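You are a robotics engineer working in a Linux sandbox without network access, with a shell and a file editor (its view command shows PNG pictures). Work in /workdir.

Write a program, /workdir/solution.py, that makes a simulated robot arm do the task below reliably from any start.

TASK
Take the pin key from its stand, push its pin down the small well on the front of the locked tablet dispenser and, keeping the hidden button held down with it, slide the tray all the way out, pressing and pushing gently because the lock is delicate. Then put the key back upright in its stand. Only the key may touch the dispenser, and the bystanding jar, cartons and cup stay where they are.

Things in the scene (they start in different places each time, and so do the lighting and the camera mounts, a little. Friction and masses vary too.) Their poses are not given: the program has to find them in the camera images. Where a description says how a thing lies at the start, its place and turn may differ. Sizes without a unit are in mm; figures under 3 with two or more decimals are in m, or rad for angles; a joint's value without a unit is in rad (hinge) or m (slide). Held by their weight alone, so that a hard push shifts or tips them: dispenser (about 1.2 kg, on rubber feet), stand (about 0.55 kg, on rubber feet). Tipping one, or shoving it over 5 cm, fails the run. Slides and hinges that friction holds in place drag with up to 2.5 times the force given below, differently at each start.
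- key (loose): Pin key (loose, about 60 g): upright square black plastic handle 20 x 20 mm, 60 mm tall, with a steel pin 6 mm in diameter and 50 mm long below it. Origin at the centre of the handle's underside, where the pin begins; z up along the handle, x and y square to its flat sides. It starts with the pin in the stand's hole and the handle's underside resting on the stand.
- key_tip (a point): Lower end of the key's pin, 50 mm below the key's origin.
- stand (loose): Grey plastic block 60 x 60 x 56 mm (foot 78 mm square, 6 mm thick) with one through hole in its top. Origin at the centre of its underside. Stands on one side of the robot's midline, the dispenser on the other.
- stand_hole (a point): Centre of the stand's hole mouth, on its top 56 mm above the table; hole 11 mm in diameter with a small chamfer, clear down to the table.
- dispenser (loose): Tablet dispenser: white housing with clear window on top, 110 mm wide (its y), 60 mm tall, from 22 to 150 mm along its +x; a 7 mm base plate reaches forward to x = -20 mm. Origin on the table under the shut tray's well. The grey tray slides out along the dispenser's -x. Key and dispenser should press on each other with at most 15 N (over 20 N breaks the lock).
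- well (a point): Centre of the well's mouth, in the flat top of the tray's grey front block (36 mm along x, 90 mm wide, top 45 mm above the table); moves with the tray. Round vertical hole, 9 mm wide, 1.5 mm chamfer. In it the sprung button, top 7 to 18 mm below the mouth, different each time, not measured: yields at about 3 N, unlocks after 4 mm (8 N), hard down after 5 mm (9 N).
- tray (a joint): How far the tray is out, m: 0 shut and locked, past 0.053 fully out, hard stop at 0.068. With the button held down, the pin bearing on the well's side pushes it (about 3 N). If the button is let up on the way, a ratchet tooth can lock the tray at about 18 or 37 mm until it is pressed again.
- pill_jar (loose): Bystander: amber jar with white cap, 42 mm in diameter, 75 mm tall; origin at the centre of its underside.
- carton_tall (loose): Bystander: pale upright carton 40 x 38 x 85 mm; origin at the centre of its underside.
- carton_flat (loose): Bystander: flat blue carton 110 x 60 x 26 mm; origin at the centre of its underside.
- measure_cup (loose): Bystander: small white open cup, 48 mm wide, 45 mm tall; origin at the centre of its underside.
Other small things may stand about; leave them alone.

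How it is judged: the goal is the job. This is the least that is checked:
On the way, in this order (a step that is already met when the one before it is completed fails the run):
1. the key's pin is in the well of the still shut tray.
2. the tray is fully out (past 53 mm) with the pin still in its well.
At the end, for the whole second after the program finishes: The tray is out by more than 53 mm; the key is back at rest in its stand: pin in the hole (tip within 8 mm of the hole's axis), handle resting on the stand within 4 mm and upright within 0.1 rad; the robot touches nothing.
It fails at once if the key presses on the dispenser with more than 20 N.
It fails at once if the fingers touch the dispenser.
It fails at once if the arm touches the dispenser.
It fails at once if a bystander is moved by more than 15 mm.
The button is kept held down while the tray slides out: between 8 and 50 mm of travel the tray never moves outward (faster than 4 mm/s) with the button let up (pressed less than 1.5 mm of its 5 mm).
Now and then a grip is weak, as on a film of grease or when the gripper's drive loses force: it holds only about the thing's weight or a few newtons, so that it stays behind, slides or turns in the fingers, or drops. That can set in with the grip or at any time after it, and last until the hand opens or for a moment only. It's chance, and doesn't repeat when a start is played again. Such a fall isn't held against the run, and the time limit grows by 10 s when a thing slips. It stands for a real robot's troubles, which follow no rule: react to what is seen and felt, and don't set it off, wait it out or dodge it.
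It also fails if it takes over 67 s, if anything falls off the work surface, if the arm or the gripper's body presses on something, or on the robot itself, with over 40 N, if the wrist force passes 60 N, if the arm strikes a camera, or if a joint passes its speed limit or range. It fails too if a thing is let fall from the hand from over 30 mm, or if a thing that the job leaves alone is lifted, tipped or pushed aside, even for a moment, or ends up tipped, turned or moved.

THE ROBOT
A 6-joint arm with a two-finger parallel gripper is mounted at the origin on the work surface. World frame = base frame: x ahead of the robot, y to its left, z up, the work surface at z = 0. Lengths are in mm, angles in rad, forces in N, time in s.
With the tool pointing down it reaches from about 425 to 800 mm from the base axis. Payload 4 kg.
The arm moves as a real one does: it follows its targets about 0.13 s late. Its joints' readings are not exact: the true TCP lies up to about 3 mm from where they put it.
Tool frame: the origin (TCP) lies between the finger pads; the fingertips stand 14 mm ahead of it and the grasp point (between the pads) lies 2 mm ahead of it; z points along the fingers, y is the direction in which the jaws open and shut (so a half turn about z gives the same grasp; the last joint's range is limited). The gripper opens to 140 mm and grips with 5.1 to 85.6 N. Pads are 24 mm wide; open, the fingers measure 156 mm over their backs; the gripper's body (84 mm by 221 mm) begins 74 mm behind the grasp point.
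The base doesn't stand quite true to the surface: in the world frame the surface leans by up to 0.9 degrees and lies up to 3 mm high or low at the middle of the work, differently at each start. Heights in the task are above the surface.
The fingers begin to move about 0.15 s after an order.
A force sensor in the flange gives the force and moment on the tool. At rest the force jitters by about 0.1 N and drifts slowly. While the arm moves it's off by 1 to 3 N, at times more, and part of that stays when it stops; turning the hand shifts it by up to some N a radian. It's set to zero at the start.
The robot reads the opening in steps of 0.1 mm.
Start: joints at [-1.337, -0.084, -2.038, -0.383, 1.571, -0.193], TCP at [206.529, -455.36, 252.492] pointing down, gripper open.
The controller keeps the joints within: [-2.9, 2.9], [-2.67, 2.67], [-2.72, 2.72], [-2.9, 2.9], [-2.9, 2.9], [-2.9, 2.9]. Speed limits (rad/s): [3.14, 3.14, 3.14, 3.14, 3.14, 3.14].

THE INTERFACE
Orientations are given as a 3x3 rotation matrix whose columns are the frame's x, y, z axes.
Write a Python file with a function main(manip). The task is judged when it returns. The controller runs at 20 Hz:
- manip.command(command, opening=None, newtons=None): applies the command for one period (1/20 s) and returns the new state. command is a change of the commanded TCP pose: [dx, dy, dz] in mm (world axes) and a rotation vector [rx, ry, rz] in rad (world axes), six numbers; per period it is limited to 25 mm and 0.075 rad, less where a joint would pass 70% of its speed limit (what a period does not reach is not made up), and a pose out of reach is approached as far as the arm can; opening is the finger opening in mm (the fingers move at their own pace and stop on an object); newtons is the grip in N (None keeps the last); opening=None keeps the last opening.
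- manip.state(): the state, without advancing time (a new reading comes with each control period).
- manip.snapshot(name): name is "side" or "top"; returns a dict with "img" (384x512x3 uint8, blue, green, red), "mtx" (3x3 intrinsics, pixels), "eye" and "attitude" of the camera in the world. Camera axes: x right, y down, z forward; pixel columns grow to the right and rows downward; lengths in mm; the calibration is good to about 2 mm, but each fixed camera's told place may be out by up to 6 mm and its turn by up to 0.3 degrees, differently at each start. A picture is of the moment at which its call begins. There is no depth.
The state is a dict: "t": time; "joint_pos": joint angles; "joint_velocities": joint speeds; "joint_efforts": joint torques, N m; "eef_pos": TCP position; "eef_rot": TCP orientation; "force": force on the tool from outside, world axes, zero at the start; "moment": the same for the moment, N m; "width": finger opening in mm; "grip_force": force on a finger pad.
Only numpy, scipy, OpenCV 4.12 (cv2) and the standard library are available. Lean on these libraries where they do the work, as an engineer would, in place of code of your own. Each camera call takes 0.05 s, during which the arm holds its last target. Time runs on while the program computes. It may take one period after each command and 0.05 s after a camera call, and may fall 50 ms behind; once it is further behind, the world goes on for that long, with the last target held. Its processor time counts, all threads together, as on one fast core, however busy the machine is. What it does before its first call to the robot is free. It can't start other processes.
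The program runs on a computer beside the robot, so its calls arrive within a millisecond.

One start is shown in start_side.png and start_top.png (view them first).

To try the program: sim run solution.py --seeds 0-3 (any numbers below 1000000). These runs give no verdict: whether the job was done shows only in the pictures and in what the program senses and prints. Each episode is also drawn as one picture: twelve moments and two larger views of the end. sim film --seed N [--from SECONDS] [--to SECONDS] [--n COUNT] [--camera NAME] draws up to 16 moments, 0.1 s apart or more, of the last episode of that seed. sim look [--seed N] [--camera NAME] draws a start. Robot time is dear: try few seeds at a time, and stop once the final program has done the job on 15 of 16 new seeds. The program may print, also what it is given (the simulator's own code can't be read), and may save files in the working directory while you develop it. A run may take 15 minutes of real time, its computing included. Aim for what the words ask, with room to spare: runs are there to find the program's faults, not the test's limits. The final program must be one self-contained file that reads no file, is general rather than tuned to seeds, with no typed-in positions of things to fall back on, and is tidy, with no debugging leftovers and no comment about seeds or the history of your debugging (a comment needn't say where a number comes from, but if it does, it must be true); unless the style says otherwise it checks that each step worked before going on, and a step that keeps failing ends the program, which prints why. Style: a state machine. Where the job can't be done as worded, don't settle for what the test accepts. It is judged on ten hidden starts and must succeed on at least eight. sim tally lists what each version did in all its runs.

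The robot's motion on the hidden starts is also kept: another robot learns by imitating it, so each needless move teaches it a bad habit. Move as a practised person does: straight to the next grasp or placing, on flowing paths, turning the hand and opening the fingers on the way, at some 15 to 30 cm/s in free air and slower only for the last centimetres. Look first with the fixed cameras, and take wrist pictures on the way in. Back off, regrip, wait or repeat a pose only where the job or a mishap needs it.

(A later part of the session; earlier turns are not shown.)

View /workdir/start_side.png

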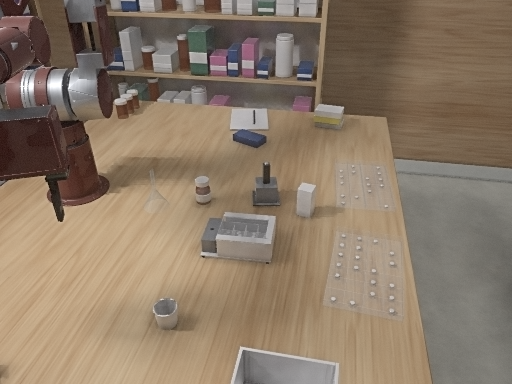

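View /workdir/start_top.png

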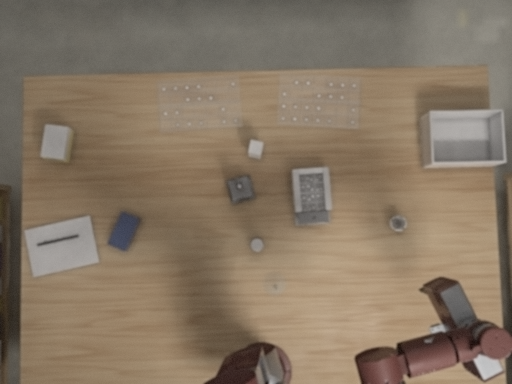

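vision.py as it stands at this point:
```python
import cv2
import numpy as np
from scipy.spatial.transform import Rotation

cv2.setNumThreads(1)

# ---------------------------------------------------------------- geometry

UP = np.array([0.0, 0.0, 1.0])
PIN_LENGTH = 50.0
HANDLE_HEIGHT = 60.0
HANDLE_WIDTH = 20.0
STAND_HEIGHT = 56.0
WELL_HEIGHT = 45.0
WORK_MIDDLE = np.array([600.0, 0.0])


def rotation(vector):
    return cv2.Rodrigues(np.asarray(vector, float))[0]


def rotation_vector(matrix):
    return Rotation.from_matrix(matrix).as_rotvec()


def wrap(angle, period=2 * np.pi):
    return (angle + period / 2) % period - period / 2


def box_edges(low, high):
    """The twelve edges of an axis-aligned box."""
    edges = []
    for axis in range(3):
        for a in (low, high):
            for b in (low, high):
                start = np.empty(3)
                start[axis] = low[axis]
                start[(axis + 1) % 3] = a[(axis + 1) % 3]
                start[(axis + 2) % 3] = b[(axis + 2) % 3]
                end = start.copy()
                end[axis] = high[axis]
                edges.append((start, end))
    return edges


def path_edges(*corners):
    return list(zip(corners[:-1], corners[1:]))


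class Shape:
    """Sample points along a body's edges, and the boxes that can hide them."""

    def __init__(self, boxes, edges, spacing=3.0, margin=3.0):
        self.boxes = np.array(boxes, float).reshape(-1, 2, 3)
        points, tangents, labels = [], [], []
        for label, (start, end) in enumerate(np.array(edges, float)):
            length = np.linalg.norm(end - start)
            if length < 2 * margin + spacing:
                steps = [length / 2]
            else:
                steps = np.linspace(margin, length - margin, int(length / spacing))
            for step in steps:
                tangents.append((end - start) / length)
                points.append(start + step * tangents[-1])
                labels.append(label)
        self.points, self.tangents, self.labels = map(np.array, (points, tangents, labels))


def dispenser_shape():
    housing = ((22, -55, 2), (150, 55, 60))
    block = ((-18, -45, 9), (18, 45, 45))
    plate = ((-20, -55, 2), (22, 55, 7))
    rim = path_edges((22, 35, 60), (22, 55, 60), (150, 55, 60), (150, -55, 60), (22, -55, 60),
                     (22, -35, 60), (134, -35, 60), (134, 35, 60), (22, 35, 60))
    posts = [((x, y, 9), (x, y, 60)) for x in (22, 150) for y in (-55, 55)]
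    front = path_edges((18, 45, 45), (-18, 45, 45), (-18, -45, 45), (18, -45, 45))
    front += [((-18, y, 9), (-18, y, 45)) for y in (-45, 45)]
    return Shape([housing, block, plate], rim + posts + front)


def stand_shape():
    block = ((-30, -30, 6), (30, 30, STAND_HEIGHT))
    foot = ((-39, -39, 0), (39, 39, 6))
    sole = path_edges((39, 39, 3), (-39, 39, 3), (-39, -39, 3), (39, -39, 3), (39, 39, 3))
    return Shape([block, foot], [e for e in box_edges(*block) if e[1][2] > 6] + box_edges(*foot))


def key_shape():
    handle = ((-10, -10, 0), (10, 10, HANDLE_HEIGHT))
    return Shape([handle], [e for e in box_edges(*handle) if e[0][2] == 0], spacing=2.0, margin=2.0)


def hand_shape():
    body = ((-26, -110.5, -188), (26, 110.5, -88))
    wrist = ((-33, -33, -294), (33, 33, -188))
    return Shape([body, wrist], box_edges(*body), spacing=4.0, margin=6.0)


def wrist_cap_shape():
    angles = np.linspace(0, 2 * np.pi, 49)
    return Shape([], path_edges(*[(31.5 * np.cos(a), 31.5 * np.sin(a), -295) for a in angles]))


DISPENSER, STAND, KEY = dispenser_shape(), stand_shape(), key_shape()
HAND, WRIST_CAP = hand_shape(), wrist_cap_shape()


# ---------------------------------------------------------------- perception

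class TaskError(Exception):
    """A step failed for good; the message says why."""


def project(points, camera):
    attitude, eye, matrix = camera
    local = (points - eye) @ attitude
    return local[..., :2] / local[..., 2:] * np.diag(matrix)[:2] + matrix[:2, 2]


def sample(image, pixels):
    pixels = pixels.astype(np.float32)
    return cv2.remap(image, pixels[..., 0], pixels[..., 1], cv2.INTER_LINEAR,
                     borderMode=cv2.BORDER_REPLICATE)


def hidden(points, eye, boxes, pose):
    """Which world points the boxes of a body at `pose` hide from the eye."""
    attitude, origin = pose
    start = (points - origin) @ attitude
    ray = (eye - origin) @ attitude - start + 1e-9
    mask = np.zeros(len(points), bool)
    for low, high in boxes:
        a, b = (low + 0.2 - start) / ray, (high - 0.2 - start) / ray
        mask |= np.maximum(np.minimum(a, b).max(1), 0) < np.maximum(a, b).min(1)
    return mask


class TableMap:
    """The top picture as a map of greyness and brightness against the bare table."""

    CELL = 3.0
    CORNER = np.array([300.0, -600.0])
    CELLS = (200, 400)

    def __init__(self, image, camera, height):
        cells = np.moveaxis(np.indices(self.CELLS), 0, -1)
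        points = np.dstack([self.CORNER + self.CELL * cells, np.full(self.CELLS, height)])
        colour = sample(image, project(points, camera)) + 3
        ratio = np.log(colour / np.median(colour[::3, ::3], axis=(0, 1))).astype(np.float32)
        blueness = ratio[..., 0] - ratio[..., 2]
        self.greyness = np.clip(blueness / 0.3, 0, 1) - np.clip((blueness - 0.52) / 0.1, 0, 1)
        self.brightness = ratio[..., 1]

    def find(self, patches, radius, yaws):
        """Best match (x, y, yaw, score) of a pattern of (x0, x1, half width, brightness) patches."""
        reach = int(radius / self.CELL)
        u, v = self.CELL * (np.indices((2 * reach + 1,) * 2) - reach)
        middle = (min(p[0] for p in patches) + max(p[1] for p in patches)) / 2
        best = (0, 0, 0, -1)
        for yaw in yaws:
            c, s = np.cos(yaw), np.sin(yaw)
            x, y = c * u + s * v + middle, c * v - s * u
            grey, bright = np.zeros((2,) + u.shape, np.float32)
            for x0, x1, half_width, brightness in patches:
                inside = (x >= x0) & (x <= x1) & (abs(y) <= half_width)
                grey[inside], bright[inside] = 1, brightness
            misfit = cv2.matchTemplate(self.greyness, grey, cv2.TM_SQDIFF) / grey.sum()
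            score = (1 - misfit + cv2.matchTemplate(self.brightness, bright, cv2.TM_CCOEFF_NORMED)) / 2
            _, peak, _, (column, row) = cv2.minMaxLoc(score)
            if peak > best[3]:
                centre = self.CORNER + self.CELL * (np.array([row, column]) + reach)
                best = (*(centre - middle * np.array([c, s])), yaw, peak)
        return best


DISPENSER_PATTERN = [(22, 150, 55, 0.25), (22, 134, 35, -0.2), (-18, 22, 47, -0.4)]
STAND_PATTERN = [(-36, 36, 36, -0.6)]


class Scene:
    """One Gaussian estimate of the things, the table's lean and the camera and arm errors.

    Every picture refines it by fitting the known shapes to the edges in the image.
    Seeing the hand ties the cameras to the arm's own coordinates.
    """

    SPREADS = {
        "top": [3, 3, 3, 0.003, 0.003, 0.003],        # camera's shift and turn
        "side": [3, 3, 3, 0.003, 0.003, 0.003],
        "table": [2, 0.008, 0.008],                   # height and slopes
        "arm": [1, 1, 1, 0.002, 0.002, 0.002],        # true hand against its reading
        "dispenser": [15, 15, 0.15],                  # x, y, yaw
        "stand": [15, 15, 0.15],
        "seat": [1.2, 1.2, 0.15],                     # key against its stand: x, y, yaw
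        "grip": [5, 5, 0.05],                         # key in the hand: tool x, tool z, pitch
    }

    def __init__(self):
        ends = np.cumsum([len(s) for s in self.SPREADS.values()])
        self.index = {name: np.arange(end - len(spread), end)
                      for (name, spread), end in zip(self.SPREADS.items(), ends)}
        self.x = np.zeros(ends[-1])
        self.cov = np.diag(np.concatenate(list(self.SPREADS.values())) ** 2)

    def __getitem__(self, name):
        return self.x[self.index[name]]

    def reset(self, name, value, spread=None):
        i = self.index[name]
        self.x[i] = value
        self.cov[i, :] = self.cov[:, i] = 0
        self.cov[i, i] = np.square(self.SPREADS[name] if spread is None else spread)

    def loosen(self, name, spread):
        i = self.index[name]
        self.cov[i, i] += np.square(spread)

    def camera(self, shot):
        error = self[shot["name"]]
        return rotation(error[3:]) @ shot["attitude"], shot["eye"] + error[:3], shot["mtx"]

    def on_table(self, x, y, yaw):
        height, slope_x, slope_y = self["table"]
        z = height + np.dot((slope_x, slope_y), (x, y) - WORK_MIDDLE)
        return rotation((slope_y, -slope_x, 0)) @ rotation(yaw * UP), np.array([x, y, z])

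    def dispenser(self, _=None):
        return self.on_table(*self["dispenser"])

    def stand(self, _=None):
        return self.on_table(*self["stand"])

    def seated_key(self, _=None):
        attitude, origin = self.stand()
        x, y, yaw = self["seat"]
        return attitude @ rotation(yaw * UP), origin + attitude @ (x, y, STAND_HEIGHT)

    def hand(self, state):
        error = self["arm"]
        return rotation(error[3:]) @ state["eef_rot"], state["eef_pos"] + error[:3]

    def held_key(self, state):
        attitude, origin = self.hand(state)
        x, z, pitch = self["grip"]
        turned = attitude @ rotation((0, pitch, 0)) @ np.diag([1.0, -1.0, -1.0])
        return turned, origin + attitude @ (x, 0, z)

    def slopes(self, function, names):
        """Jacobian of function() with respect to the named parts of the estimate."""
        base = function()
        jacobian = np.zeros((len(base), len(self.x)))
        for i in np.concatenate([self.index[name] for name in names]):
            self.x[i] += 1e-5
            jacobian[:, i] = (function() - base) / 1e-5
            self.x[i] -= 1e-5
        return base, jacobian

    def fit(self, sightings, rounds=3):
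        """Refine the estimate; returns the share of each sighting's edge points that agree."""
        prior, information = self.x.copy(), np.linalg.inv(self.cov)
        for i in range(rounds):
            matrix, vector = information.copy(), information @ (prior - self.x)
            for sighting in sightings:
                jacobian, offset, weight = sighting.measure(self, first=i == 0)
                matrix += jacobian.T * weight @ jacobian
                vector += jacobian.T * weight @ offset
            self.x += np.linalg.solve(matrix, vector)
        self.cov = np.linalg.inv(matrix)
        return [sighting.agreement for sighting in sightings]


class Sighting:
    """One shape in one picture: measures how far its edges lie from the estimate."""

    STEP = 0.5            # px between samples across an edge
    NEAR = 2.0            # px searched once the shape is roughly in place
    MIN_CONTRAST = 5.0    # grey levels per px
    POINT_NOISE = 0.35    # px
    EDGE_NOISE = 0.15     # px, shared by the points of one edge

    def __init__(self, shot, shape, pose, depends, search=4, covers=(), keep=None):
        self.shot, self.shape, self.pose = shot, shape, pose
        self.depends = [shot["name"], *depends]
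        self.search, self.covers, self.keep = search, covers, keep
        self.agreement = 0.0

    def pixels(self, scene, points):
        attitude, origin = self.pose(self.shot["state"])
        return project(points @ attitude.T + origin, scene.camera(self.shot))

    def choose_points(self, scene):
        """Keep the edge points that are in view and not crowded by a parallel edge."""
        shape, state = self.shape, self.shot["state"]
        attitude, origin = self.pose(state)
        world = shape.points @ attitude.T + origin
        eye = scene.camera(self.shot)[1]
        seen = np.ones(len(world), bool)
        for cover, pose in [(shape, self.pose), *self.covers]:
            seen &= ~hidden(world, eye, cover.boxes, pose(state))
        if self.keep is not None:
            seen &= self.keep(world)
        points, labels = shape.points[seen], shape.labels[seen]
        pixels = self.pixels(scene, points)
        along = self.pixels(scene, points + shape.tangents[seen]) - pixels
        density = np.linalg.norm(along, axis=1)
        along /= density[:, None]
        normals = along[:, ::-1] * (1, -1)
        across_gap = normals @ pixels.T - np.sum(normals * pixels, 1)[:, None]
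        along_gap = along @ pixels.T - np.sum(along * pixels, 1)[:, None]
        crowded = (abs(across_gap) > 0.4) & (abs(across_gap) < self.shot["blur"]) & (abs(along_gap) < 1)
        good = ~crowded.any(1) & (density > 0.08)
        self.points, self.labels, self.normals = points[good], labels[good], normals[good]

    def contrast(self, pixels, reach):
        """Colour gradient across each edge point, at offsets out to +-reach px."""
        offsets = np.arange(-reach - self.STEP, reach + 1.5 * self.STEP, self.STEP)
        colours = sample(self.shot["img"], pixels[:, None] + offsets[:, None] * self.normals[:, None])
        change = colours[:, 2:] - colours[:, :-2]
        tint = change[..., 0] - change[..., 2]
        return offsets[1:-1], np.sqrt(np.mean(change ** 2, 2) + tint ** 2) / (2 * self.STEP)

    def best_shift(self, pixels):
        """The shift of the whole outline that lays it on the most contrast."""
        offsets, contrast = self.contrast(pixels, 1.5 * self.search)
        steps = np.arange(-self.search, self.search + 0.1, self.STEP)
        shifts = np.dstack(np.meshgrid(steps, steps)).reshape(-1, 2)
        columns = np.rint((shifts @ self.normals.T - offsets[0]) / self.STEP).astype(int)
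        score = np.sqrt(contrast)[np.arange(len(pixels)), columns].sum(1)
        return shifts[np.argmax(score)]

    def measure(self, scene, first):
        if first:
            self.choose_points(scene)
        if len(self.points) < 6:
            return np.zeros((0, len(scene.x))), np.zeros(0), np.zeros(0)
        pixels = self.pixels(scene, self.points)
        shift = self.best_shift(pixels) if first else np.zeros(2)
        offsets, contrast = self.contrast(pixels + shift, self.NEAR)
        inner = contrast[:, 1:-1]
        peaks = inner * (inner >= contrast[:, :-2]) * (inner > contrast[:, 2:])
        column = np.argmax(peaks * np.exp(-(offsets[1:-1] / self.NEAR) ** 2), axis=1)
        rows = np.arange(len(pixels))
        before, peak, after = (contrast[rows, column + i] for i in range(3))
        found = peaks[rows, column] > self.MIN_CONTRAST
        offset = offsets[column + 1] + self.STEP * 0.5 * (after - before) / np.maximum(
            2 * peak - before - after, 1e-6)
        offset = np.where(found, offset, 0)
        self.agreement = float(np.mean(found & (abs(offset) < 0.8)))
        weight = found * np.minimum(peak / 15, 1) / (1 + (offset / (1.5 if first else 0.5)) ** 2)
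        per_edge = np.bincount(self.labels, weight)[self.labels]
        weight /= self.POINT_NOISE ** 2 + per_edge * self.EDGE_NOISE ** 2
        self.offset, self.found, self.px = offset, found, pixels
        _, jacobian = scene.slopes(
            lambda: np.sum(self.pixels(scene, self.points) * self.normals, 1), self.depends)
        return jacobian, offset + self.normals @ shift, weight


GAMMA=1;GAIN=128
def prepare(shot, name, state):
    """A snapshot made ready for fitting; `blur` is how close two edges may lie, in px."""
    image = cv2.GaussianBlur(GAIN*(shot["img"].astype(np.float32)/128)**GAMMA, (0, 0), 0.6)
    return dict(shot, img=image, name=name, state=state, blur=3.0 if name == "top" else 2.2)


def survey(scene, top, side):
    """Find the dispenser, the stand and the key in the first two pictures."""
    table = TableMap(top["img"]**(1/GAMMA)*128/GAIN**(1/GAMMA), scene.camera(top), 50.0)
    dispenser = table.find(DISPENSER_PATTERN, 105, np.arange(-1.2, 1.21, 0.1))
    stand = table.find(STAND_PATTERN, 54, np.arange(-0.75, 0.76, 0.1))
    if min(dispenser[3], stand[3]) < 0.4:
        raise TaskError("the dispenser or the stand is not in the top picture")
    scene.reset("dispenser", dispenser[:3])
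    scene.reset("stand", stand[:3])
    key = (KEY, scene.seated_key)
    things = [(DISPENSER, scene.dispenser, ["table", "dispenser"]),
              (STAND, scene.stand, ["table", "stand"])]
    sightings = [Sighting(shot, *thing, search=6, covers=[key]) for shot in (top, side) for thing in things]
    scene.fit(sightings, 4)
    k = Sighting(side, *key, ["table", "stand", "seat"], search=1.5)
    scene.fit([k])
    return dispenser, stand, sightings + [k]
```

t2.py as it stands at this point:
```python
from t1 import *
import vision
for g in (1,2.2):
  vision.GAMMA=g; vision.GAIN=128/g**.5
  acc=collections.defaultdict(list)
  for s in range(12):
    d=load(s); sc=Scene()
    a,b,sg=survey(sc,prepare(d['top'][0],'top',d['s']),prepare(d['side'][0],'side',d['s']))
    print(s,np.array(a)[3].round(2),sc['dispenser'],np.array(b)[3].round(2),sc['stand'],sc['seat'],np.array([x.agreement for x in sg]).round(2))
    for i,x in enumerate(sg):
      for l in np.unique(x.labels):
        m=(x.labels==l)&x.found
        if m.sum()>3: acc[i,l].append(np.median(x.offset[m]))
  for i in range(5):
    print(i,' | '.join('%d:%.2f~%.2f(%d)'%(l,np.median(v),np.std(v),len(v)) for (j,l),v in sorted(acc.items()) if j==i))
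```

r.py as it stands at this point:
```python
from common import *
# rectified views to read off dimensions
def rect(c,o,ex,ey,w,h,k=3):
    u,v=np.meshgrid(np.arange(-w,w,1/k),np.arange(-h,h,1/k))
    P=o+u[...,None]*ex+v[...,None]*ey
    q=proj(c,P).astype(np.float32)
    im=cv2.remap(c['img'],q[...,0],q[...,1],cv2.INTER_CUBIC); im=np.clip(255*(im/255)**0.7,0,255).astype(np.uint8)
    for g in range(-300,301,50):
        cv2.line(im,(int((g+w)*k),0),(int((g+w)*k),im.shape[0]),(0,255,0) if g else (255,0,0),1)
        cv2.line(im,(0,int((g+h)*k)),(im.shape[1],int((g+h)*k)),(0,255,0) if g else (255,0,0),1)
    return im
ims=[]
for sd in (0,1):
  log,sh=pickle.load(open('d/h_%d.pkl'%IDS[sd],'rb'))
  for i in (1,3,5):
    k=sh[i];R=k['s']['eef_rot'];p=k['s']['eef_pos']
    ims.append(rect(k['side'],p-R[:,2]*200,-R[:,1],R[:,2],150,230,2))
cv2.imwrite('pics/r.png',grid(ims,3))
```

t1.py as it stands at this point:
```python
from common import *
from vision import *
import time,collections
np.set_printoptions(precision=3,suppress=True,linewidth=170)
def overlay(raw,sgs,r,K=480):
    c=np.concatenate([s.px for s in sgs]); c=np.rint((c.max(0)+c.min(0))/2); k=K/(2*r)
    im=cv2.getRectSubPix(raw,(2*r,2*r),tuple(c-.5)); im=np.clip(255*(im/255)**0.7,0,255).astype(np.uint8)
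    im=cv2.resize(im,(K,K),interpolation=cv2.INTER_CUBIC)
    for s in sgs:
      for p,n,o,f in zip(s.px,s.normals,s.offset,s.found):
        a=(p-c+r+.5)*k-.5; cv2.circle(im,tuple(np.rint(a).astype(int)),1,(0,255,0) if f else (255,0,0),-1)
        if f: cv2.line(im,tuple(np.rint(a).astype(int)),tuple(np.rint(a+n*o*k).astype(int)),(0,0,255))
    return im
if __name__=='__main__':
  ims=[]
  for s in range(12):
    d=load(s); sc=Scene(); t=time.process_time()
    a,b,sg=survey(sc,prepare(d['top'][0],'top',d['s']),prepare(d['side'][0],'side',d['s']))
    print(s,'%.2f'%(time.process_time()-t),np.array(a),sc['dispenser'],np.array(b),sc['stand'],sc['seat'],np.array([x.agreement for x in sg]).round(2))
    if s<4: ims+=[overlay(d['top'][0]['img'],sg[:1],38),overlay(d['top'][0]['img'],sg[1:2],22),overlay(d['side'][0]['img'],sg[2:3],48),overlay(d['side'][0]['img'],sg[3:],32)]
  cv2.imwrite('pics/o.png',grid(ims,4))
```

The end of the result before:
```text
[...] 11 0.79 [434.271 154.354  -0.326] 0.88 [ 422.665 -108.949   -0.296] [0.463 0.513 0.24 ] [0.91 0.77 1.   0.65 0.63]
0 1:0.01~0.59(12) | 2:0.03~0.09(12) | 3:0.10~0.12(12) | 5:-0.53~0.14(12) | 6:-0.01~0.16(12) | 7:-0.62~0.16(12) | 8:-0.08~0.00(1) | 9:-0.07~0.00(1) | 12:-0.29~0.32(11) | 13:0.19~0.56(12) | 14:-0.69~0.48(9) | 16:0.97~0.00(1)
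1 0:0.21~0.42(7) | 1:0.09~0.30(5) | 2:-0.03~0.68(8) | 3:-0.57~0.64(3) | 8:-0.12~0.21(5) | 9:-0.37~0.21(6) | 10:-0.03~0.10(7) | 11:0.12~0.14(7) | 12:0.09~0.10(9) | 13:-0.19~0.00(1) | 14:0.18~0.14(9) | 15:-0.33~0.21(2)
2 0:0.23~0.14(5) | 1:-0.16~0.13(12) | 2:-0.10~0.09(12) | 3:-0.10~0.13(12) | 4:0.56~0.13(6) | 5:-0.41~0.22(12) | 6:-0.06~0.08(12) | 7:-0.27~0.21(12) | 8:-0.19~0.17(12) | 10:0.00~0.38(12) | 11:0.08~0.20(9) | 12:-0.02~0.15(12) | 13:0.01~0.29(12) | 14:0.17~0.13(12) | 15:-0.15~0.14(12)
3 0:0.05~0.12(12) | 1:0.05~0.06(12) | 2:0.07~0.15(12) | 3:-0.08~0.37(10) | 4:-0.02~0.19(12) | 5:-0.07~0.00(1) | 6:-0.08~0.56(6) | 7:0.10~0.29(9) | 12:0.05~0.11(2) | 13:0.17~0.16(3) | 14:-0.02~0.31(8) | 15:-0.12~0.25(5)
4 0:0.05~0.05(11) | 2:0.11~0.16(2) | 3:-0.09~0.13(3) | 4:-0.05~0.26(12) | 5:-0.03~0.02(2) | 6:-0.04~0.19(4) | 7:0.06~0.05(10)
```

```bash
cd /workdir; python3 - <<'E'
s=open('vision.py').read()
s=s.replace('''    rim = path_edges((22, 35, 60), (22, 55, 60), (150, 55, 60), (150, -55, 60), (22, -55, 60),
                     (22, -35, 60), (134, -35, 60), (134, 35, 60), (22, 35, 60))
''','''    rim = path_edges((22, 55, 60), (150, 55, 60), (150, -55, 60), (22, -55, 60))
    rim += path_edges((26, -33, 60), (134, -33, 60), (134, 33, 60), (26, 33, 60))
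''')
s=s.replace('''    sole = path_edges((39, 39, 3), (-39, 39, 3), (-39, -39, 3), (39, -39, 3), (39, 39, 3))
''','')
s=s.replace("(22, 134, 35, -0.2)","(22, 134, 33, -0.2)")
s=s.replace('''        colour = sample(image, project(points, camera)) + 3
        ratio = np.log(colour / np.median(colour[::3, ::3], axis=(0, 1))).astype(np.float32)
''','''        colour = sample(image, project(points, camera)) + 1e-3
        ratio = np.log(colour / np.median(colour[::3, ::3], axis=(0, 1))).astype(np.float32) / GAMMA
''')
s=s.replace("WORK_MIDDLE = np","GAMMA = 2.2\nWORK_MIDDLE = np")
s=s.replace('''        return offsets[1:-1], np.sqrt(np.mean(change ** 2, 2) + tint ** 2) / (2 * self.STEP)
''','''        light = colours.mean(axis=(1, 2))[:, None] + 0.01
        contrast = np.sqrt((np.mean(change ** 2, 2) + tint ** 2) / light) / (2 * self.STEP)
        return offsets[1:-1], 128 * contrast
''')
s=s.replace("MIN_CONTRAST = 5.0    # grey levels per px","MIN_CONTRAST = 5.0    # roughly grey levels per px")
s=s[:s.index('GAMMA=1;')]
s+='''class Spot:
    """A small bright (sign +1) or dark (sign -1) spot at a point of a body."""

    NOISE = 0.3           # px

    def __init__(self, shot, point, sign, pose, depends, search=2):
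        self.shot, self.point, self.sign, self.pose = shot, point, sign, pose
        self.depends = [shot["name"], *depends]
        self.search = search
        self.agreement = 0.0

    def pixel(self, scene):
        attitude, origin = self.pose(self.shot["state"])
        return project(attitude @ self.point + origin, scene.camera(self.shot))

    def measure(self, scene, first):
        pixel, jacobian = scene.slopes(lambda: self.pixel(scene), self.depends)
        if first:
            zoom, reach = 8, self.search + 5
            steps = np.arange(-reach * zoom, reach * zoom + 1) / zoom
            patch = sample(self.shot["img"], pixel + np.dstack(np.meshgrid(steps, steps))).mean(2)
            centre, surround = (cv2.GaussianBlur(patch, (0, 0), zoom * s) for s in (0.8, 1.3))
            response = (self.sign * (centre - surround) / surround.mean())[5 * zoom:-5 * zoom, 5 * zoom:-5 * zoom]
            _, strength, _, place = cv2.minMaxLoc(response)
            offset = np.array(place) / zoom - self.search
            self.seen = pixel + offset
            self.strength = strength
            self.agreement = float(strength > 0.03 and abs(offset).max() < self.search)
        offset = self.seen - pixel
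        self.offset = offset
        weight = self.agreement / self.NOISE ** 2 / (1 + offset @ offset / (4 if first else 0.5))
        return jacobian, offset, np.full(2, weight)


def prepare(shot, name, state):
    """A snapshot in linear light, ready for fitting; `blur` is how close two edges may lie, in px."""
    light = cv2.LUT(shot["img"], (np.arange(256, dtype=np.float32) / 255) ** GAMMA)
    return dict(shot, img=cv2.GaussianBlur(light, (0, 0), 0.6), name=name, state=state,
                blur=3.0 if name == "top" else 2.2)


def survey(scene, top, side):
    """Find the dispenser, the stand and the key in the first two pictures."""
    table = TableMap(top["img"], scene.camera(top), 50.0)
    dispenser = table.find(DISPENSER_PATTERN, 105, np.arange(-1.2, 1.21, 0.1))
    stand = table.find(STAND_PATTERN, 54, np.arange(-0.75, 0.76, 0.1))
    if min(dispenser[3], stand[3]) < 0.4:
        raise TaskError("the dispenser or the stand is not in the top picture")
    scene.reset("dispenser", dispenser[:3])
    scene.reset("stand", stand[:3])
    key = (KEY, scene.seated_key)
    on_dispenser = (scene.dispenser, ["table", "dispenser"])
    on_stand = (scene.stand, ["table", "stand"])
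    on_key = (scene.seated_key, ["table", "stand", "seat"])
    sightings = [Sighting(top, DISPENSER, *on_dispenser), Spot(top, HANDLE_HEIGHT * UP, 1, *on_key, search=5),
                 Sighting(side, DISPENSER, *on_dispenser, search=6, covers=[key]),
                 Sighting(side, STAND, *on_stand, search=6, covers=[key])]
    before = scene.cov.copy()
    scene.fit(sightings, 4)
    more = [Sighting(side, KEY, *on_key, search=1.5), Spot(side, WELL_HEIGHT * UP, -1, *on_dispenser), Spot(top, WELL_HEIGHT * UP, -1, *on_dispenser)]
    scene.fit(more)
    return dispenser, stand, sightings + more


def sight_hand(scene, shot, search):
    """The hand's body for the side camera, the far rim of the wrist's cap for the top one."""
    if shot["name"] == "side":
        return Sighting(shot, HAND, scene.hand, ["arm"], search)
    wrist = shot["state"]["eef_pos"][:2]
    outward = wrist / np.linalg.norm(wrist)
    return Sighting(shot, WRIST_CAP, scene.hand, ["arm"], search,
                    keep=lambda points: (points[:, :2] - wrist) @ outward > -12)
'''
open('vision.py','w').write(s)
E
cat > t2.py <<'E'
from t1 import *
import vision
acc=collections.defaultdict(list)
for s in range(12):
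    d=load(s); sc=Scene()
    a,b,sg=survey(sc,prepare(d['top'][0],'top',d['s']),prepare(d['side'][0],'side',d['s']))
    print(s,sc['dispenser'].round(2),sc['stand'].round(2),sc['seat'].round(2),np.array([x.agreement for x in sg]).round(2),*[(round(x.strength,2),x.offset.round(1)) for x in sg if isinstance(x,Spot)])
    for i,x in enumerate(sg):
     if isinstance(x,Sighting):
      for l in np.unique(x.labels):
        m=(x.labels==l)&x.found
        if m.sum()>3: acc[i,l].append(np.median(x.offset[m]))
for i in range(5):
    print(i,' | '.join('%d:%.2f~%.2f(%d)'%(l,np.median(v),np.std(v),len(v)) for (j,l),v in sorted(acc.items()) if j==i))
ims=[];acc=collections.defaultdict(list)
for s in (0,1):
    log,sh=pickle.load(open('d/h_%d.pkl'%IDS[s],'rb')); sc=Scene()
    survey(sc,prepare(sh[0]['top'],'top',sh[0]['s']),prepare(sh[0]['side'],'side',sh[0]['s']))
    for k in sh[1:]:
        t=time.process_time()
        sc.loosen('arm',[.5,.5,.5,.001,.001,.001])
        sg=[sight_hand(sc,prepare(k[n],n,k['s']),5) for n in ('top','side')]
        r=sc.fit(sg); t=time.process_time()-t
        print('%.3f'%t,np.array(r),sc['arm'],sc['dispenser'],sc['stand'],sc['table'], np.median(sg[0].offset).round(2))
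        x=sg[1]
        print('     ',[(int(l),float(np.median(x.offset[x.labels==l]).round(2))) for l in np.unique(x.labels)])
        if s==0: ims+=[overlay(k['top']['img'],sg[:1],25),overlay(k['side']['img'],sg[1:],70)]
cv2.imwrite('pics/o.png',grid(ims,4))
E
export OMP_NUM_THREADS=1 OPENBLAS_NUM_THREADS=1; python3 t2.py
```

View /workdir/pics/o.png

```text
0 [532.36 186.96  -0.33] [580.29 -63.48   0.16] [ 0.94  0.8  -0.05] [0.69 1.   0.86 0.91 0.96 1.   1.  ] (0.36, array([-0.1,  0.1])) (0.17, array([-0.1,  0.1])) (0.13, array([-0.4, -0. ]))
1 [ 517.95 -296.17    0.32] [648.19 118.26  -0.05] [-0.46  0.35 -0.  ] [0.49 1.   0.74 0.67 1.   1.   1.  ] (0.25, array([0.1, 0.2])) (0.24, array([0.1, 0.1])) (0.14, array([-0.2, -0.5]))
2 [556.8  257.11  -0.29] [ 540.97 -161.71   -0.34] [-0.21  1.16 -0.02] [0.65 1.   0.93 0.94 0.87 1.   1.  ] (0.29, array([-0. , -0.1])) (0.17, array([0.3, 0.4])) (0.12, array([-0.4, -0.7]))
3 [ 563.27 -262.56    0.05] [541.66 117.66  -0.26] [-0.81  0.09  0.04] [0.63 1.   0.76 0.93 0.78 1.   1.  ] (0.32, array([-0. ,  0.1])) (0.24, array([0.1, 0.2])) (0.15, array([ 0.6, -0.2]))
4 [583.64 123.44  -0.29] [ 659.4  -198.1    -0.25] [-0.02  0.56  0.06] [0.64 1.   0.88 0.85 0.87 1.   0.  ] (0.34, array([0.1, 0.1])) (0.11, array([0.3, 0.1])) (0.03, array([0.3, 1.4]))
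5 [ 419.85 -152.48   -0.14] [537.26 285.12  -0.35] [-0.35 -0.3   0.08] [0.71 1.   0.79 0.8  0.68 1.   1.  ] (0.32, array([ 0., -0.])) (0.22, array([ 0.2, -0. ])) (0.06, array([0. , 0.6]))
6 [449.02 266.17  -0.09] [ 565.28 -222.32   -0.13] [0.35 0.09 0.01] [0.68 1.   0.98 0.85 0.73 1.   1.  ] (0.3, array([ 0.1, -0.2])) (0.13, array([0.1, 0.2])) (0.11, array([0.1, 0.1]))
7 [ 561.77 -103.64   -0.19] [488.59 186.55   0.26] [ 0.02  0.91 -0.07] [0.67 1.   0.8  0.94 0.91 1.   1.  ] (0.36, array([-0.1, -0.1])) (0.18, array([0.4, 0.2])) (0.14, array([ 0. , -0.3]))
8 [424.34 335.26   0.2 ] [ 574.39 -143.72   -0.11] [ 0.76  0.34 -0.02] [0.58 1.   0.99 0.97 0.76 1.   1.  ] (0.47, array([ 0.2, -0. ])) (0.08, array([-0.2, -0.2])) (0.13, array([-0.1, -0.5]))
9 [ 484.5  -216.92    0.2 ] [482.48  86.86   0.35] [ 0.51 -0.38 -0.02] [0.62 1.   0.72 0.96 0.94 1.   1.  ] (0.3, array([-0.1, -0.3])) (0.22, array([ 0. , -0.2])) (0.07, array([ 0.6, -0.5]))
10 [566.73 204.93  -0.25] [ 465.92 -302.37    0.27] [0.36 0.98 0.08] [0.63 1.   0.92 0.85 1.   1.   1.  ] (0.35, array([0.1, 0. ])) (0.12, array([-0.2, -0.1])) (0.12, array([-0.2,  0.1]))
11 [433.72 155.07  -0.33] [ 422.49 -109.72   -0.29] [0.37 0.53 0.15] [0.68 1.   0.94 0.65 0.68 0.   1.  ] (0.42, array([-0. , -0.1])) (0.12, array([-2. ,  1.8])) (0.11, array([ 0.2, -0.2]))
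0 0:0.10~0.52(12) | 1:-0.00~0.12(12) | 2:0.10~0.16(12) | 3:-1.23~0.20(12) | 4:0.02~0.19(12) | 5:-1.30~0.25(12) | 6:0.15~0.22(2) | 7:-0.12~0.00(1) | 10:-0.18~0.29(11) | 11:0.16~0.49(12) | 12:-0.59~0.57(9) | 14:0.83~0.00(1)
1 
2 0:-0.14~0.07(12) | 1:-0.12~0.11(12) | 2:-0.11~0.10(12) | 3:-0.77~0.38(12) | 4:-0.02~0.08(12) | 5:-0.59~0.33(12) | 6:-0.13~0.19(12) | 8:0.02~0.40(12) | 9:0.08~0.22(9) | 10:-0.04~0.16(12) | 11:-0.03~0.26(12) | 12:0.14~0.14(12) | 13:-0.06~0.13(12)
3 0:0.04~0.07(12) | 1:0.05~0.07(12) | 2:0.06~0.15(12) | 3:-0.06~0.36(10) | 4:-0.01~0.23(12) | 5:-0.05~0.00(1) | 6:-0.04~0.44(10) | 7:0.12~0.28(9) | 12:0.06~0.10(2) | 13:0.25~0.18(3) | 14:0.02~0.30(8) | 15:-0.05~0.24(5)
4 0:0.07~0.06(12) | 2:0.20~0.23(2) | 3:-0.05~0.17(3) | 4:-0.07~0.21(11) | 5:-0.13~0.08(2) | 6:0.07~0.21(6) | 7:0.06~0.11(10)
0.009 [0.767 0.854] [ 0.503  0.68  -0.494  0.     0.002 -0.   ] [528.86  185.474  -0.331] [577.085 -64.885   0.163] [ 2.05  -0.006  0.014] 0.02
      [(0, -0.12), (2, -0.05), (4, 0.19), (5, 0.23), (7, -0.42), (10, 0.05), (11, 0.07)]
0.009 [0.806 0.773] [ 0.384  0.753 -0.322 -0.    -0.001 -0.001] [527.481 185.912  -0.33 ] [575.929 -64.574   0.164] [ 1.73  -0.008  0.015] -0.0
      [(0, -0.56), (1, -0.33), (2, 1.46), (4, 0.33), (5, 0.1), (7, -0.41), (8, 0.12), (10, 0.0), (11, 0.19)]
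0.008 [0.833 0.735] [ 0.35   0.616 -0.267  0.    -0.    -0.002] [528.439 186.706  -0.331] [576.426 -64.2     0.161] [ 0.991 -0.009  0.014] -0.06
      [(0, -0.43), (1, -0.07), (2, 0.0), (4, -0.06), (5, -0.04), (7, 0.0), (8, 0.16), (10, 0.18), (11, 0.07)]
0.008 [0.8   0.748] [ 0.448  0.654 -0.021 -0.001  0.001 -0.001] [528.493 187.504  -0.331] [576.492 -63.693   0.161] [ 0.355 -0.008  0.013] -0.08
      [(0, 0.03), (2, 0.64), (3, 0.61), (4, -0.06), (5, 0.0), (7, 0.04), (9, 0.05), (10, -0.15), (11, 0.0)]
0.009 [0.7   0.729] [ 0.661  0.98   0.471 -0.001  0.001  0.001] [528.924 187.911  -0.332] [576.806 -63.418   0.16 ] [ 0.205 -0.008  0.014] -0.05
      [(0, 1.34), (2, 0.16), (3, 0.64), (4, 0.21), (5, 0.18), (7, -0.17), (9, 0.14), (10, -0.44), (11, 0.0)]
0.007 [0.903 0.759] [ 1.53   1.319 -0.807 -0.002 -0.001 -0.   ] [529.324 188.122  -0.332] [577.164 -63.336   0.16 ] [-0.174 -0.007  0.013] -0.08
      [(0, 0.1), (1, -0.48), (2, 0.32), (4, 0.0), (5, 0.04), (7, 0.0), (8, 0.26), (10, 0.0), (11, 0.36)]
0.008 [0.767 0.839] [-0.23   1.291  0.301  0.     0.     0.   ] [ 519.318 -303.075    0.318] [649.642 111.64   -0.055] [ 0.394 -0.017  0.005] 0.07
      [(0, -0.22), (2, -0.02), (4, 0.37), (5, 0.19), (7, -0.51), (10, 0.01), (11, 0.05)]
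0.007 [0.742 0.788] [-0.894  0.959  0.834  0.001 -0.002 -0.003] [ 518.486 -303.625    0.318] [648.392 111.656  -0.054] [-0.026 -0.018  0.006] 0.07
      [(0, -0.4), (1, -0.06), (2, -0.03), (4, 0.52), (5, 0.12), (7, -0.47), (8, 0.32), (10, -0.82), (11, 0.29)]
0.007 [0.862 0.701] [-0.738  0.076  0.393  0.003 -0.002 -0.003] [ 518.446 -303.503    0.317] [649.175 112.843  -0.056] [-1.056 -0.019  0.004] -0.06
      [(0, -0.91), (1, -0.34), (2, 0.13), (4, -0.3), (5, -0.13), (7, 0.39), (8, 0.0), (10, 0.26), (11, 0.14)]
0.007 [0.828 0.775] [-0.839 -0.158  0.34   0.002 -0.001 -0.002] [ 518.566 -303.086    0.316] [649.577 113.64   -0.057] [-1.627 -0.019  0.003] -0.07
      [(0, 0.04), (2, 0.98), (3, -0.06), (4, -0.02), (5, 0.05), (7, 0.0), (9, 0.15), (10, -0.42), (11, 0.0)]
0.008 [0.655 0.778] [-0.137  0.5    1.143  0.002 -0.     0.001] [ 518.98  -303.024    0.316] [650.289 113.869  -0.057] [-1.719 -0.019  0.004] -0.08
      [(0, 0.51), (2, 0.1), (3, 0.62), (4, 0.25), (5, 0.17), (7, -0.29), (9, 0.14), (10, -0.32), (11, 0.0)]
0.007 [0.839 0.797] [-0.03   1.273 -0.052  0.    -0.003 -0.001] [ 519.056 -302.964    0.316] [650.369 114.255  -0.057] [-2.14  -0.019  0.003] -0.01
      [(0, 0.04), (1, -0.04), (2, 0.25), (4, 0.12), (5, -0.03), (7, -0.08), (8, 0.41), (10, -0.41), (11, 0.36)]
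```

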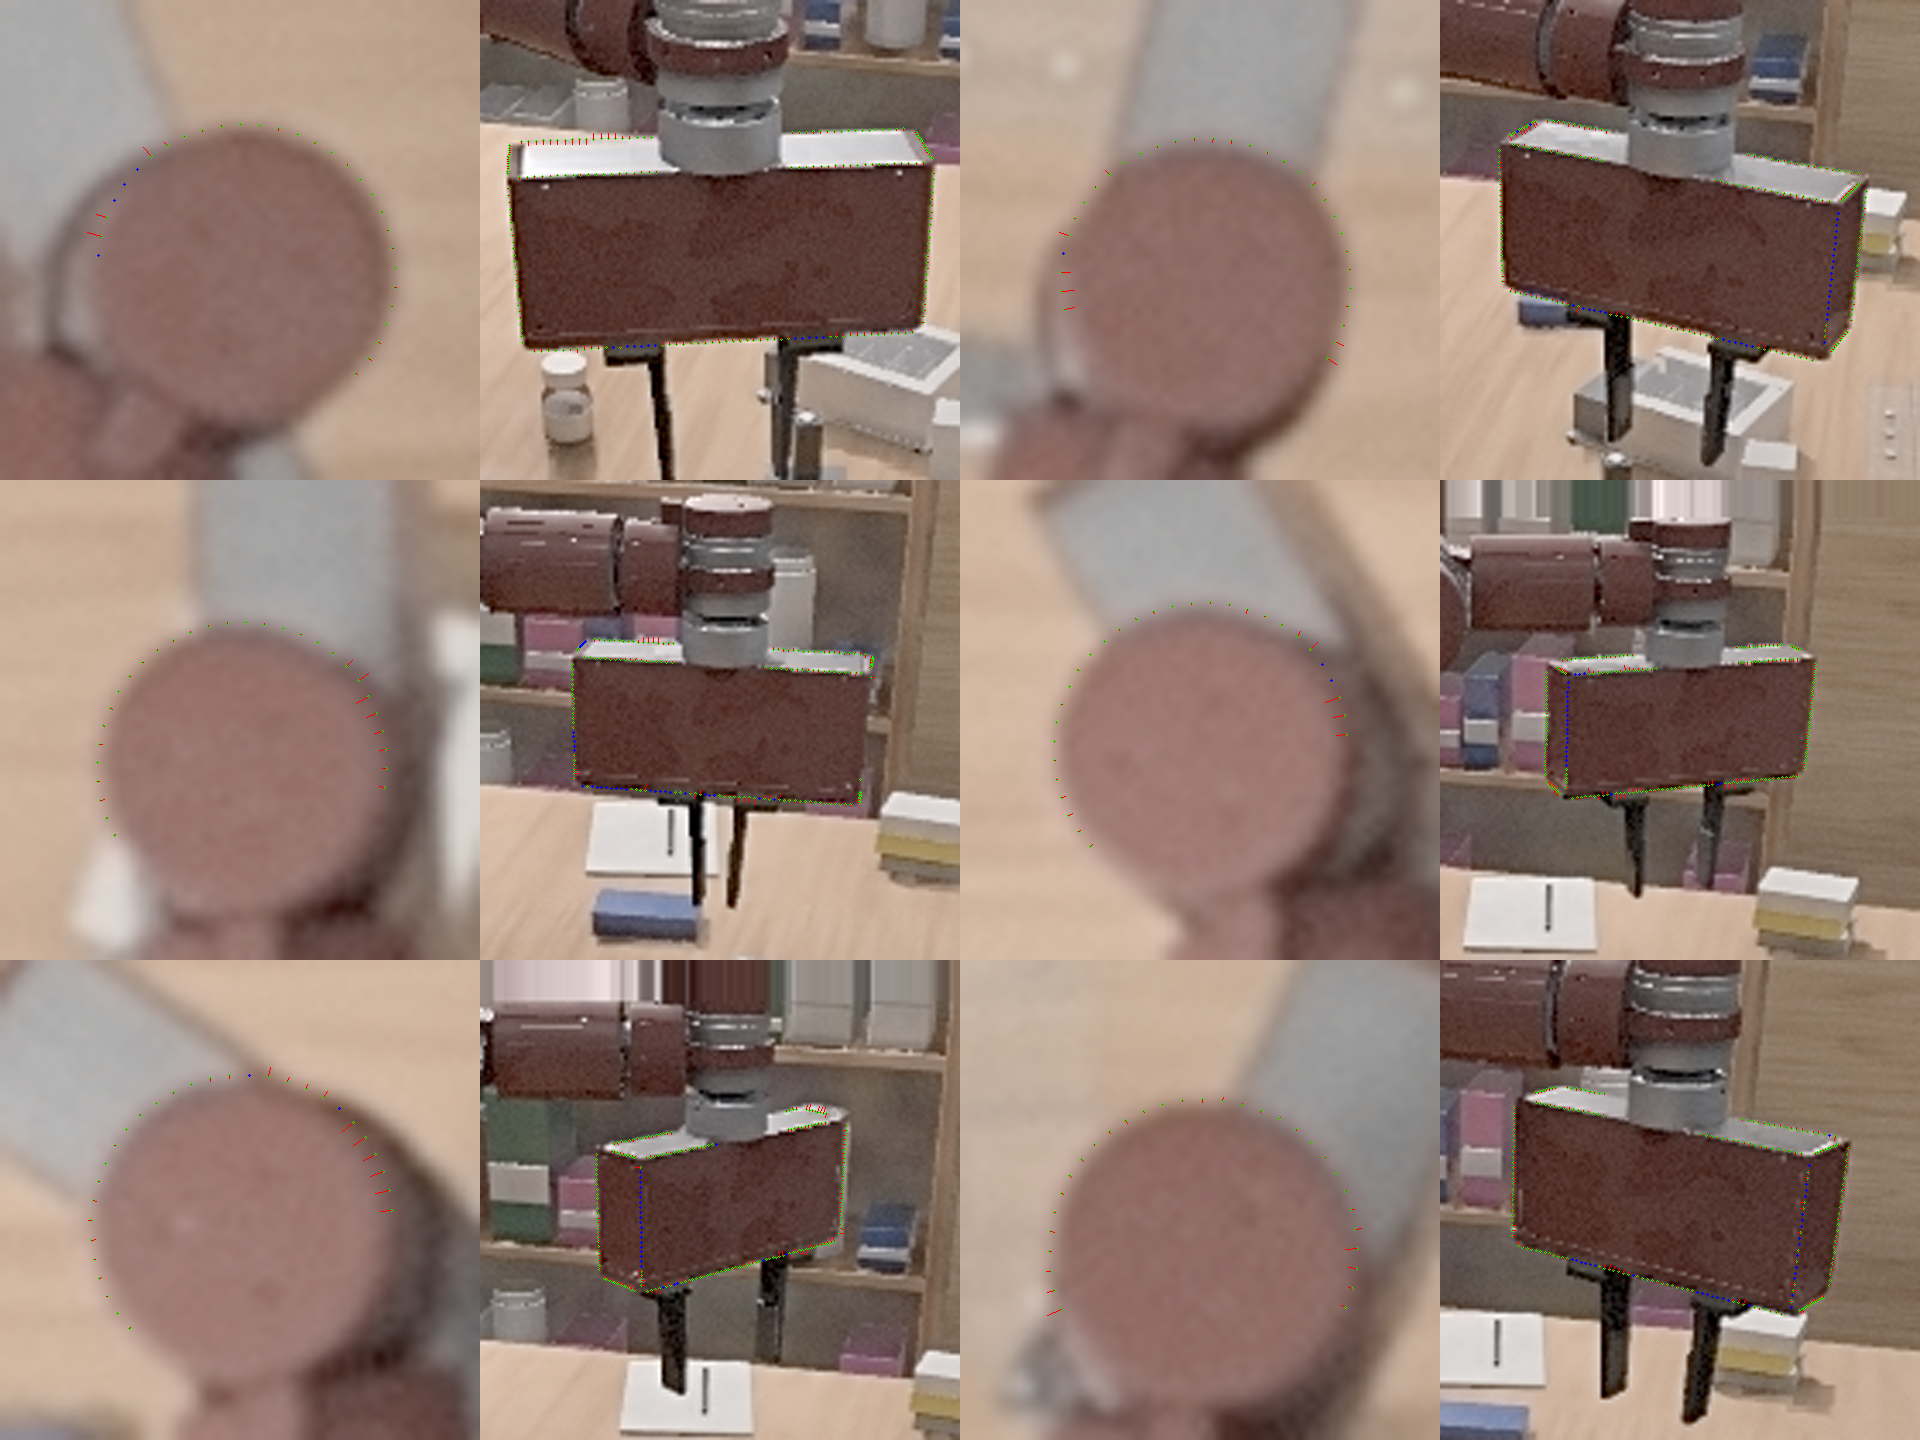

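```bash
cd /workdir; sed -i 's/(26, -33, 60), (134, -33, 60), (134, 33, 60), (26, 33, 60)/(26, -37, 60), (134, -37, 60), (134, 37, 60), (26, 37, 60)/; s/(22, 134, 33, -0.2)/(22, 134, 37, -0.2)/' vision.py
cat > motion.py <<'E'


# ---------------------------------------------------------------- motion

PERIOD = 0.05
FLIP = np.diag([1.0, -1.0, -1.0])
JAWS_ALONG_X = np.array([[0.0, -1.0, 0.0], [-1.0, 0.0, 0.0], [0.0, 0.0, -1.0]])


def ease(u):
    """Minimum-jerk progress."""
    u = min(max(u, 0.0), 1.0)
    return u ** 3 * (10 - 15 * u + 6 * u * u)


class Arm:
    """Moves the hand by smooth strokes, which overlap into flowing paths.

    A pose is a position and a rotation vector away from JAWS_ALONG_X (tool down).
    """

    def __init__(self, manip):
        self.manip = manip
        self.state = manip.state()
        self.target = self.pose()
        self.goal = self.target.copy()
        self.strokes = []
        self.clock = 0.0
        self.opening = self.newtons = None

    @staticmethod
    def as_pose(attitude, position):
        return np.concatenate([position, rotation_vector(attitude @ JAWS_ALONG_X.T)])

    def pose(self):
        return self.as_pose(self.state["eef_rot"], self.state["eef_pos"])

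    def step(self, shift=(0, 0, 0)):
        """Advance the strokes by one period, plus a direct shift."""
        change = np.concatenate([shift, np.zeros(3)])
        self.goal += change
        for start, duration, path in self.strokes:
            change += (path(ease((self.clock + PERIOD - start) / duration))
                       - path(ease((self.clock - start) / duration)))
        self.clock += PERIOD
        self.strokes = [s for s in self.strokes if s[0] + s[1] > self.clock + 1e-9]
        turn = rotation_vector(rotation(self.target[3:] + change[3:]) @ rotation(self.target[3:]).T)
        self.target += change
        self.state = self.manip.command(np.concatenate([change[:3], turn]), self.opening, self.newtons)

    def stroke(self, goal, duration, delay=0.0, arc=False):
        """Add a stroke from the present goal to a new one; an arc swings round the base."""
        origin, change = self.goal.copy(), goal - self.goal
        first, last = complex(*origin[:2]), complex(*goal[:2])

        def path(u):
            point = u * change
            if arc:
                place = first * (last / first) ** u - first
                point[:2] = place.real, place.imag
            return point

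        self.strokes.append((self.clock + delay, duration, path))
        self.goal = goal.copy()

    def remaining(self):
        return max([start + duration - self.clock for start, duration, _ in self.strokes], default=0.0)

    def halt(self):
        self.strokes = []
        self.goal = self.target.copy()

    def look(self, name):
        state = self.manip.state()
        shot = prepare(self.manip.snapshot(name), name, state)
        self.state = self.manip.state()
        return shot
E
cat > e1_body.py <<'E'

import pickle
def main(m):
    np.set_printoptions(precision=2,suppress=True,linewidth=170)
    log=[];shots=[]
    class M:
        def state(s): return m.state()
        def command(s,*a):
            st=m.command(*a); log.append((tag[0],arm.target.copy(),st)); return st
        def snapshot(s,n):
            st=m.state(); r=m.snapshot(n); shots.append((tag[0],n,st,r)); return r
    tag=['start']
    arm=Arm(M()); sc=Scene()
    survey(sc,arm.look('top'),arm.look('side'))
    def run(n=0):
        while arm.remaining()>0: arm.step()
        for i in range(n): arm.step()
    def reg():
        sg=[sight_hand(sc,arm.look(n),5) for n in ('side','top')]
        print(tag[0],sc.fit(sg),sc['arm'],sc['stand'],sc['dispenser'],sc['table']*[1,100,100])
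    def hand_for(R,p):
        return Arm.as_pose(rotation(-sc['arm'][3:])@R@JAWS_ALONG_X,p-sc['arm'][:3])
    def gp(h):
        R,p=sc.seated_key(); return hand_for(R,p+R[:,2]*h)
    def servo(g,T):
        arm.stroke(g+off,T); run(6)
    off=np.zeros(6)
    arm.opening=50;arm.newtons=40
    arm.stroke(gp(100),2.6,arc=True)
    while arm.remaining()>.6: arm.step()
    tag[0]='moving'; arm.look('side');arm.look('top')
    run(6)
    off=arm.target-arm.pose(); print(off)
    tag[0]='hover';reg()
    servo(gp(38),.8)
    tag[0]='pregrasp';reg(); print('err',gp(38)-arm.pose())
    f0=arm.state['force']
    arm.opening=0; tag[0]='close'
    for i in range(14): arm.step()
    print('closed',arm.state['width'],arm.state['force']-f0,arm.state['grip_force'])
    arm.look('side')
    R,p=sc.hand(arm.state); K,k=sc.seated_key(); rel=R.T@(k-p); print('rel',rel)
    tag[0]='lift'
    home=arm.goal.copy()
    arm.stroke(arm.goal+[0,0,105,0,0,0],1.); run(2); arm.look('side')
    def wp(h,dy=0):
        R,p=sc.dispenser(); Rh=R@JAWS_ALONG_X
        return hand_for(R,p+R@[0,dy,45+h+50]-Rh@[rel[0],0,rel[2]])
    tag[0]='carry'
    arm.stroke(wp(60)+off,2,arc=True); run(); servo(wp(12),.7)
    sc.loosen('arm',[.7,.7,.7,.001,.001,.001])
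    tag[0]='wellhover';reg()
    servo(wp(5,15),.6)
    def push(v,lim,zmax):
        f0=np.mean([l[2]['force'] for l in log[-4:]],0); z0=arm.target[2]
        while arm.state['force'][2]-f0[2]<lim and z0-arm.target[2]<zmax: arm.step([0,0,-v*.05])
        run(10)
        print(tag[0],'pos rel mouth',(arm.pose()-wp(0))[:3],arm.state['force']-f0)
    tag[0]='touch'; push(3,4,12); arm.look('side')
    tag[0]='up'; servo(wp(5,15),.4); servo(wp(5),.6); tag[0]='pre'; arm.look('side')
    tag[0]='insert'; push(5,9.5,32); arm.look('side')
    if (arm.pose()-wp(0))[2]<-8:
        tag[0]='slide'; f0=arm.state['force']; R,p=sc.dispenser()
        for i in range(110):
            arm.step(-R[:,0]*min(.6,.1*i))
            if np.linalg.norm((arm.state['force']-f0)[:2])>10: break
        run(6); arm.look('side')
    tag[0]='out'; arm.stroke(arm.goal+[0,0,80,0,0,0],1.2); run(2); arm.look('side');arm.look('top')
    pickle.dump((log,shots),open('d/e_%d.pkl'%int(shots[0][3]['eye'][2]*1000),'wb'))
E
cat vision.py motion.py e1_body.py > e1.py; sim run e1.py --seeds 2-3
```

```text
seed 2: ran (23.38 s, 0.13 s of it while the program computed)
  peaks (forces smoothed over 0.04 s; joint_speed as a share of its limit): {'wrist_N': 13.57, 'joint_speed': 0.37}
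  printed:
    [-0.17  1.55 -1.21  0.   -0.    0.  ]
    hover [0.7155555555555555, 0.8333333333333334] [ 0.55  1.06  0.08 -0.   -0.    0.  ] [ 536.86 -168.7    -0.34] [552.72 252.2   -0.29] [-1.06  0.12  1.47]
    pregrasp [0.7256637168141593, 0.8064516129032258] [0.56 1.15 0.04 0.   0.   0.  ] [ 536.74 -168.89   -0.34] [553.01 252.    -0.29] [-1.03  0.06  1.47]
    err [-0.42 -0.57 -0.34 -0.    0.   -0.  ]
    closed 19.900000000000002 [ 0.03 -0.14  0.36] 39.985095262527466
    rel [ 0.61 -0.02 37.9 ]
    wellhover [0.6954545454545454, 0.7586206896551724] [ 0.02  0.73  0.45  0.   -0.    0.  ] [ 536.57 -169.12   -0.34] [553.8  252.49  -0.29] [-1.73 -0.13  1.3 ]
    touch pos rel mouth [ 4.97 14.91 -0.41] [-2.15 -0.63  7.05]
    insert pos rel mouth [  0.94   0.59 -14.  ] [-5.21 -1.65 12.92]
seed 3: ran (29.68 s, 0.13 s of it while the program computed)
  peaks (forces smoothed over 0.04 s; joint_speed as a share of its limit): {'wrist_N': 11.58, 'joint_speed': 0.45}
  printed:
    [ 1.34  9.31 -8.51  0.02 -0.01  0.  ]
    hover [0.8371040723981901, 0.8333333333333334] [-0.01  0.34 -0.16  0.   -0.    0.  ] [539.33 117.6   -0.26] [ 561.91 -265.94    0.05] [-1.6   1.06 -0.27]
    pregrasp [0.8161434977578476, 0.7586206896551724] [-0.06  0.52 -0.18  0.   -0.    0.  ] [538.48 117.63  -0.26] [ 561.22 -266.36    0.05] [-1.87  0.87 -0.17]
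    err [-0.96 -0.62 -0.7   0.    0.   -0.  ]
    closed 20.400000000000002 [-0.11  0.34  0.65] 39.9991365387541
    rel [ 0.77  0.69 38.25]
    wellhover [0.6989795918367347, 0.8571428571428571] [ 0.75  0.61  0.26  0.   -0.    0.  ] [538.68 117.55  -0.27] [ 560.88 -266.02    0.05] [-2.13  0.78  0.1 ]
    touch pos rel mouth [-0.2  14.89 -0.92] [-2.01  1.3   6.53]
    insert pos rel mouth [  0.86  -0.39 -20.92] [-2.37  0.65 11.15]
seed 2 drawn, picture: /workdir/pics/film_18_2.png
seed 3 drawn, picture: /workdir/pics/film_18_3.png
2 run
```

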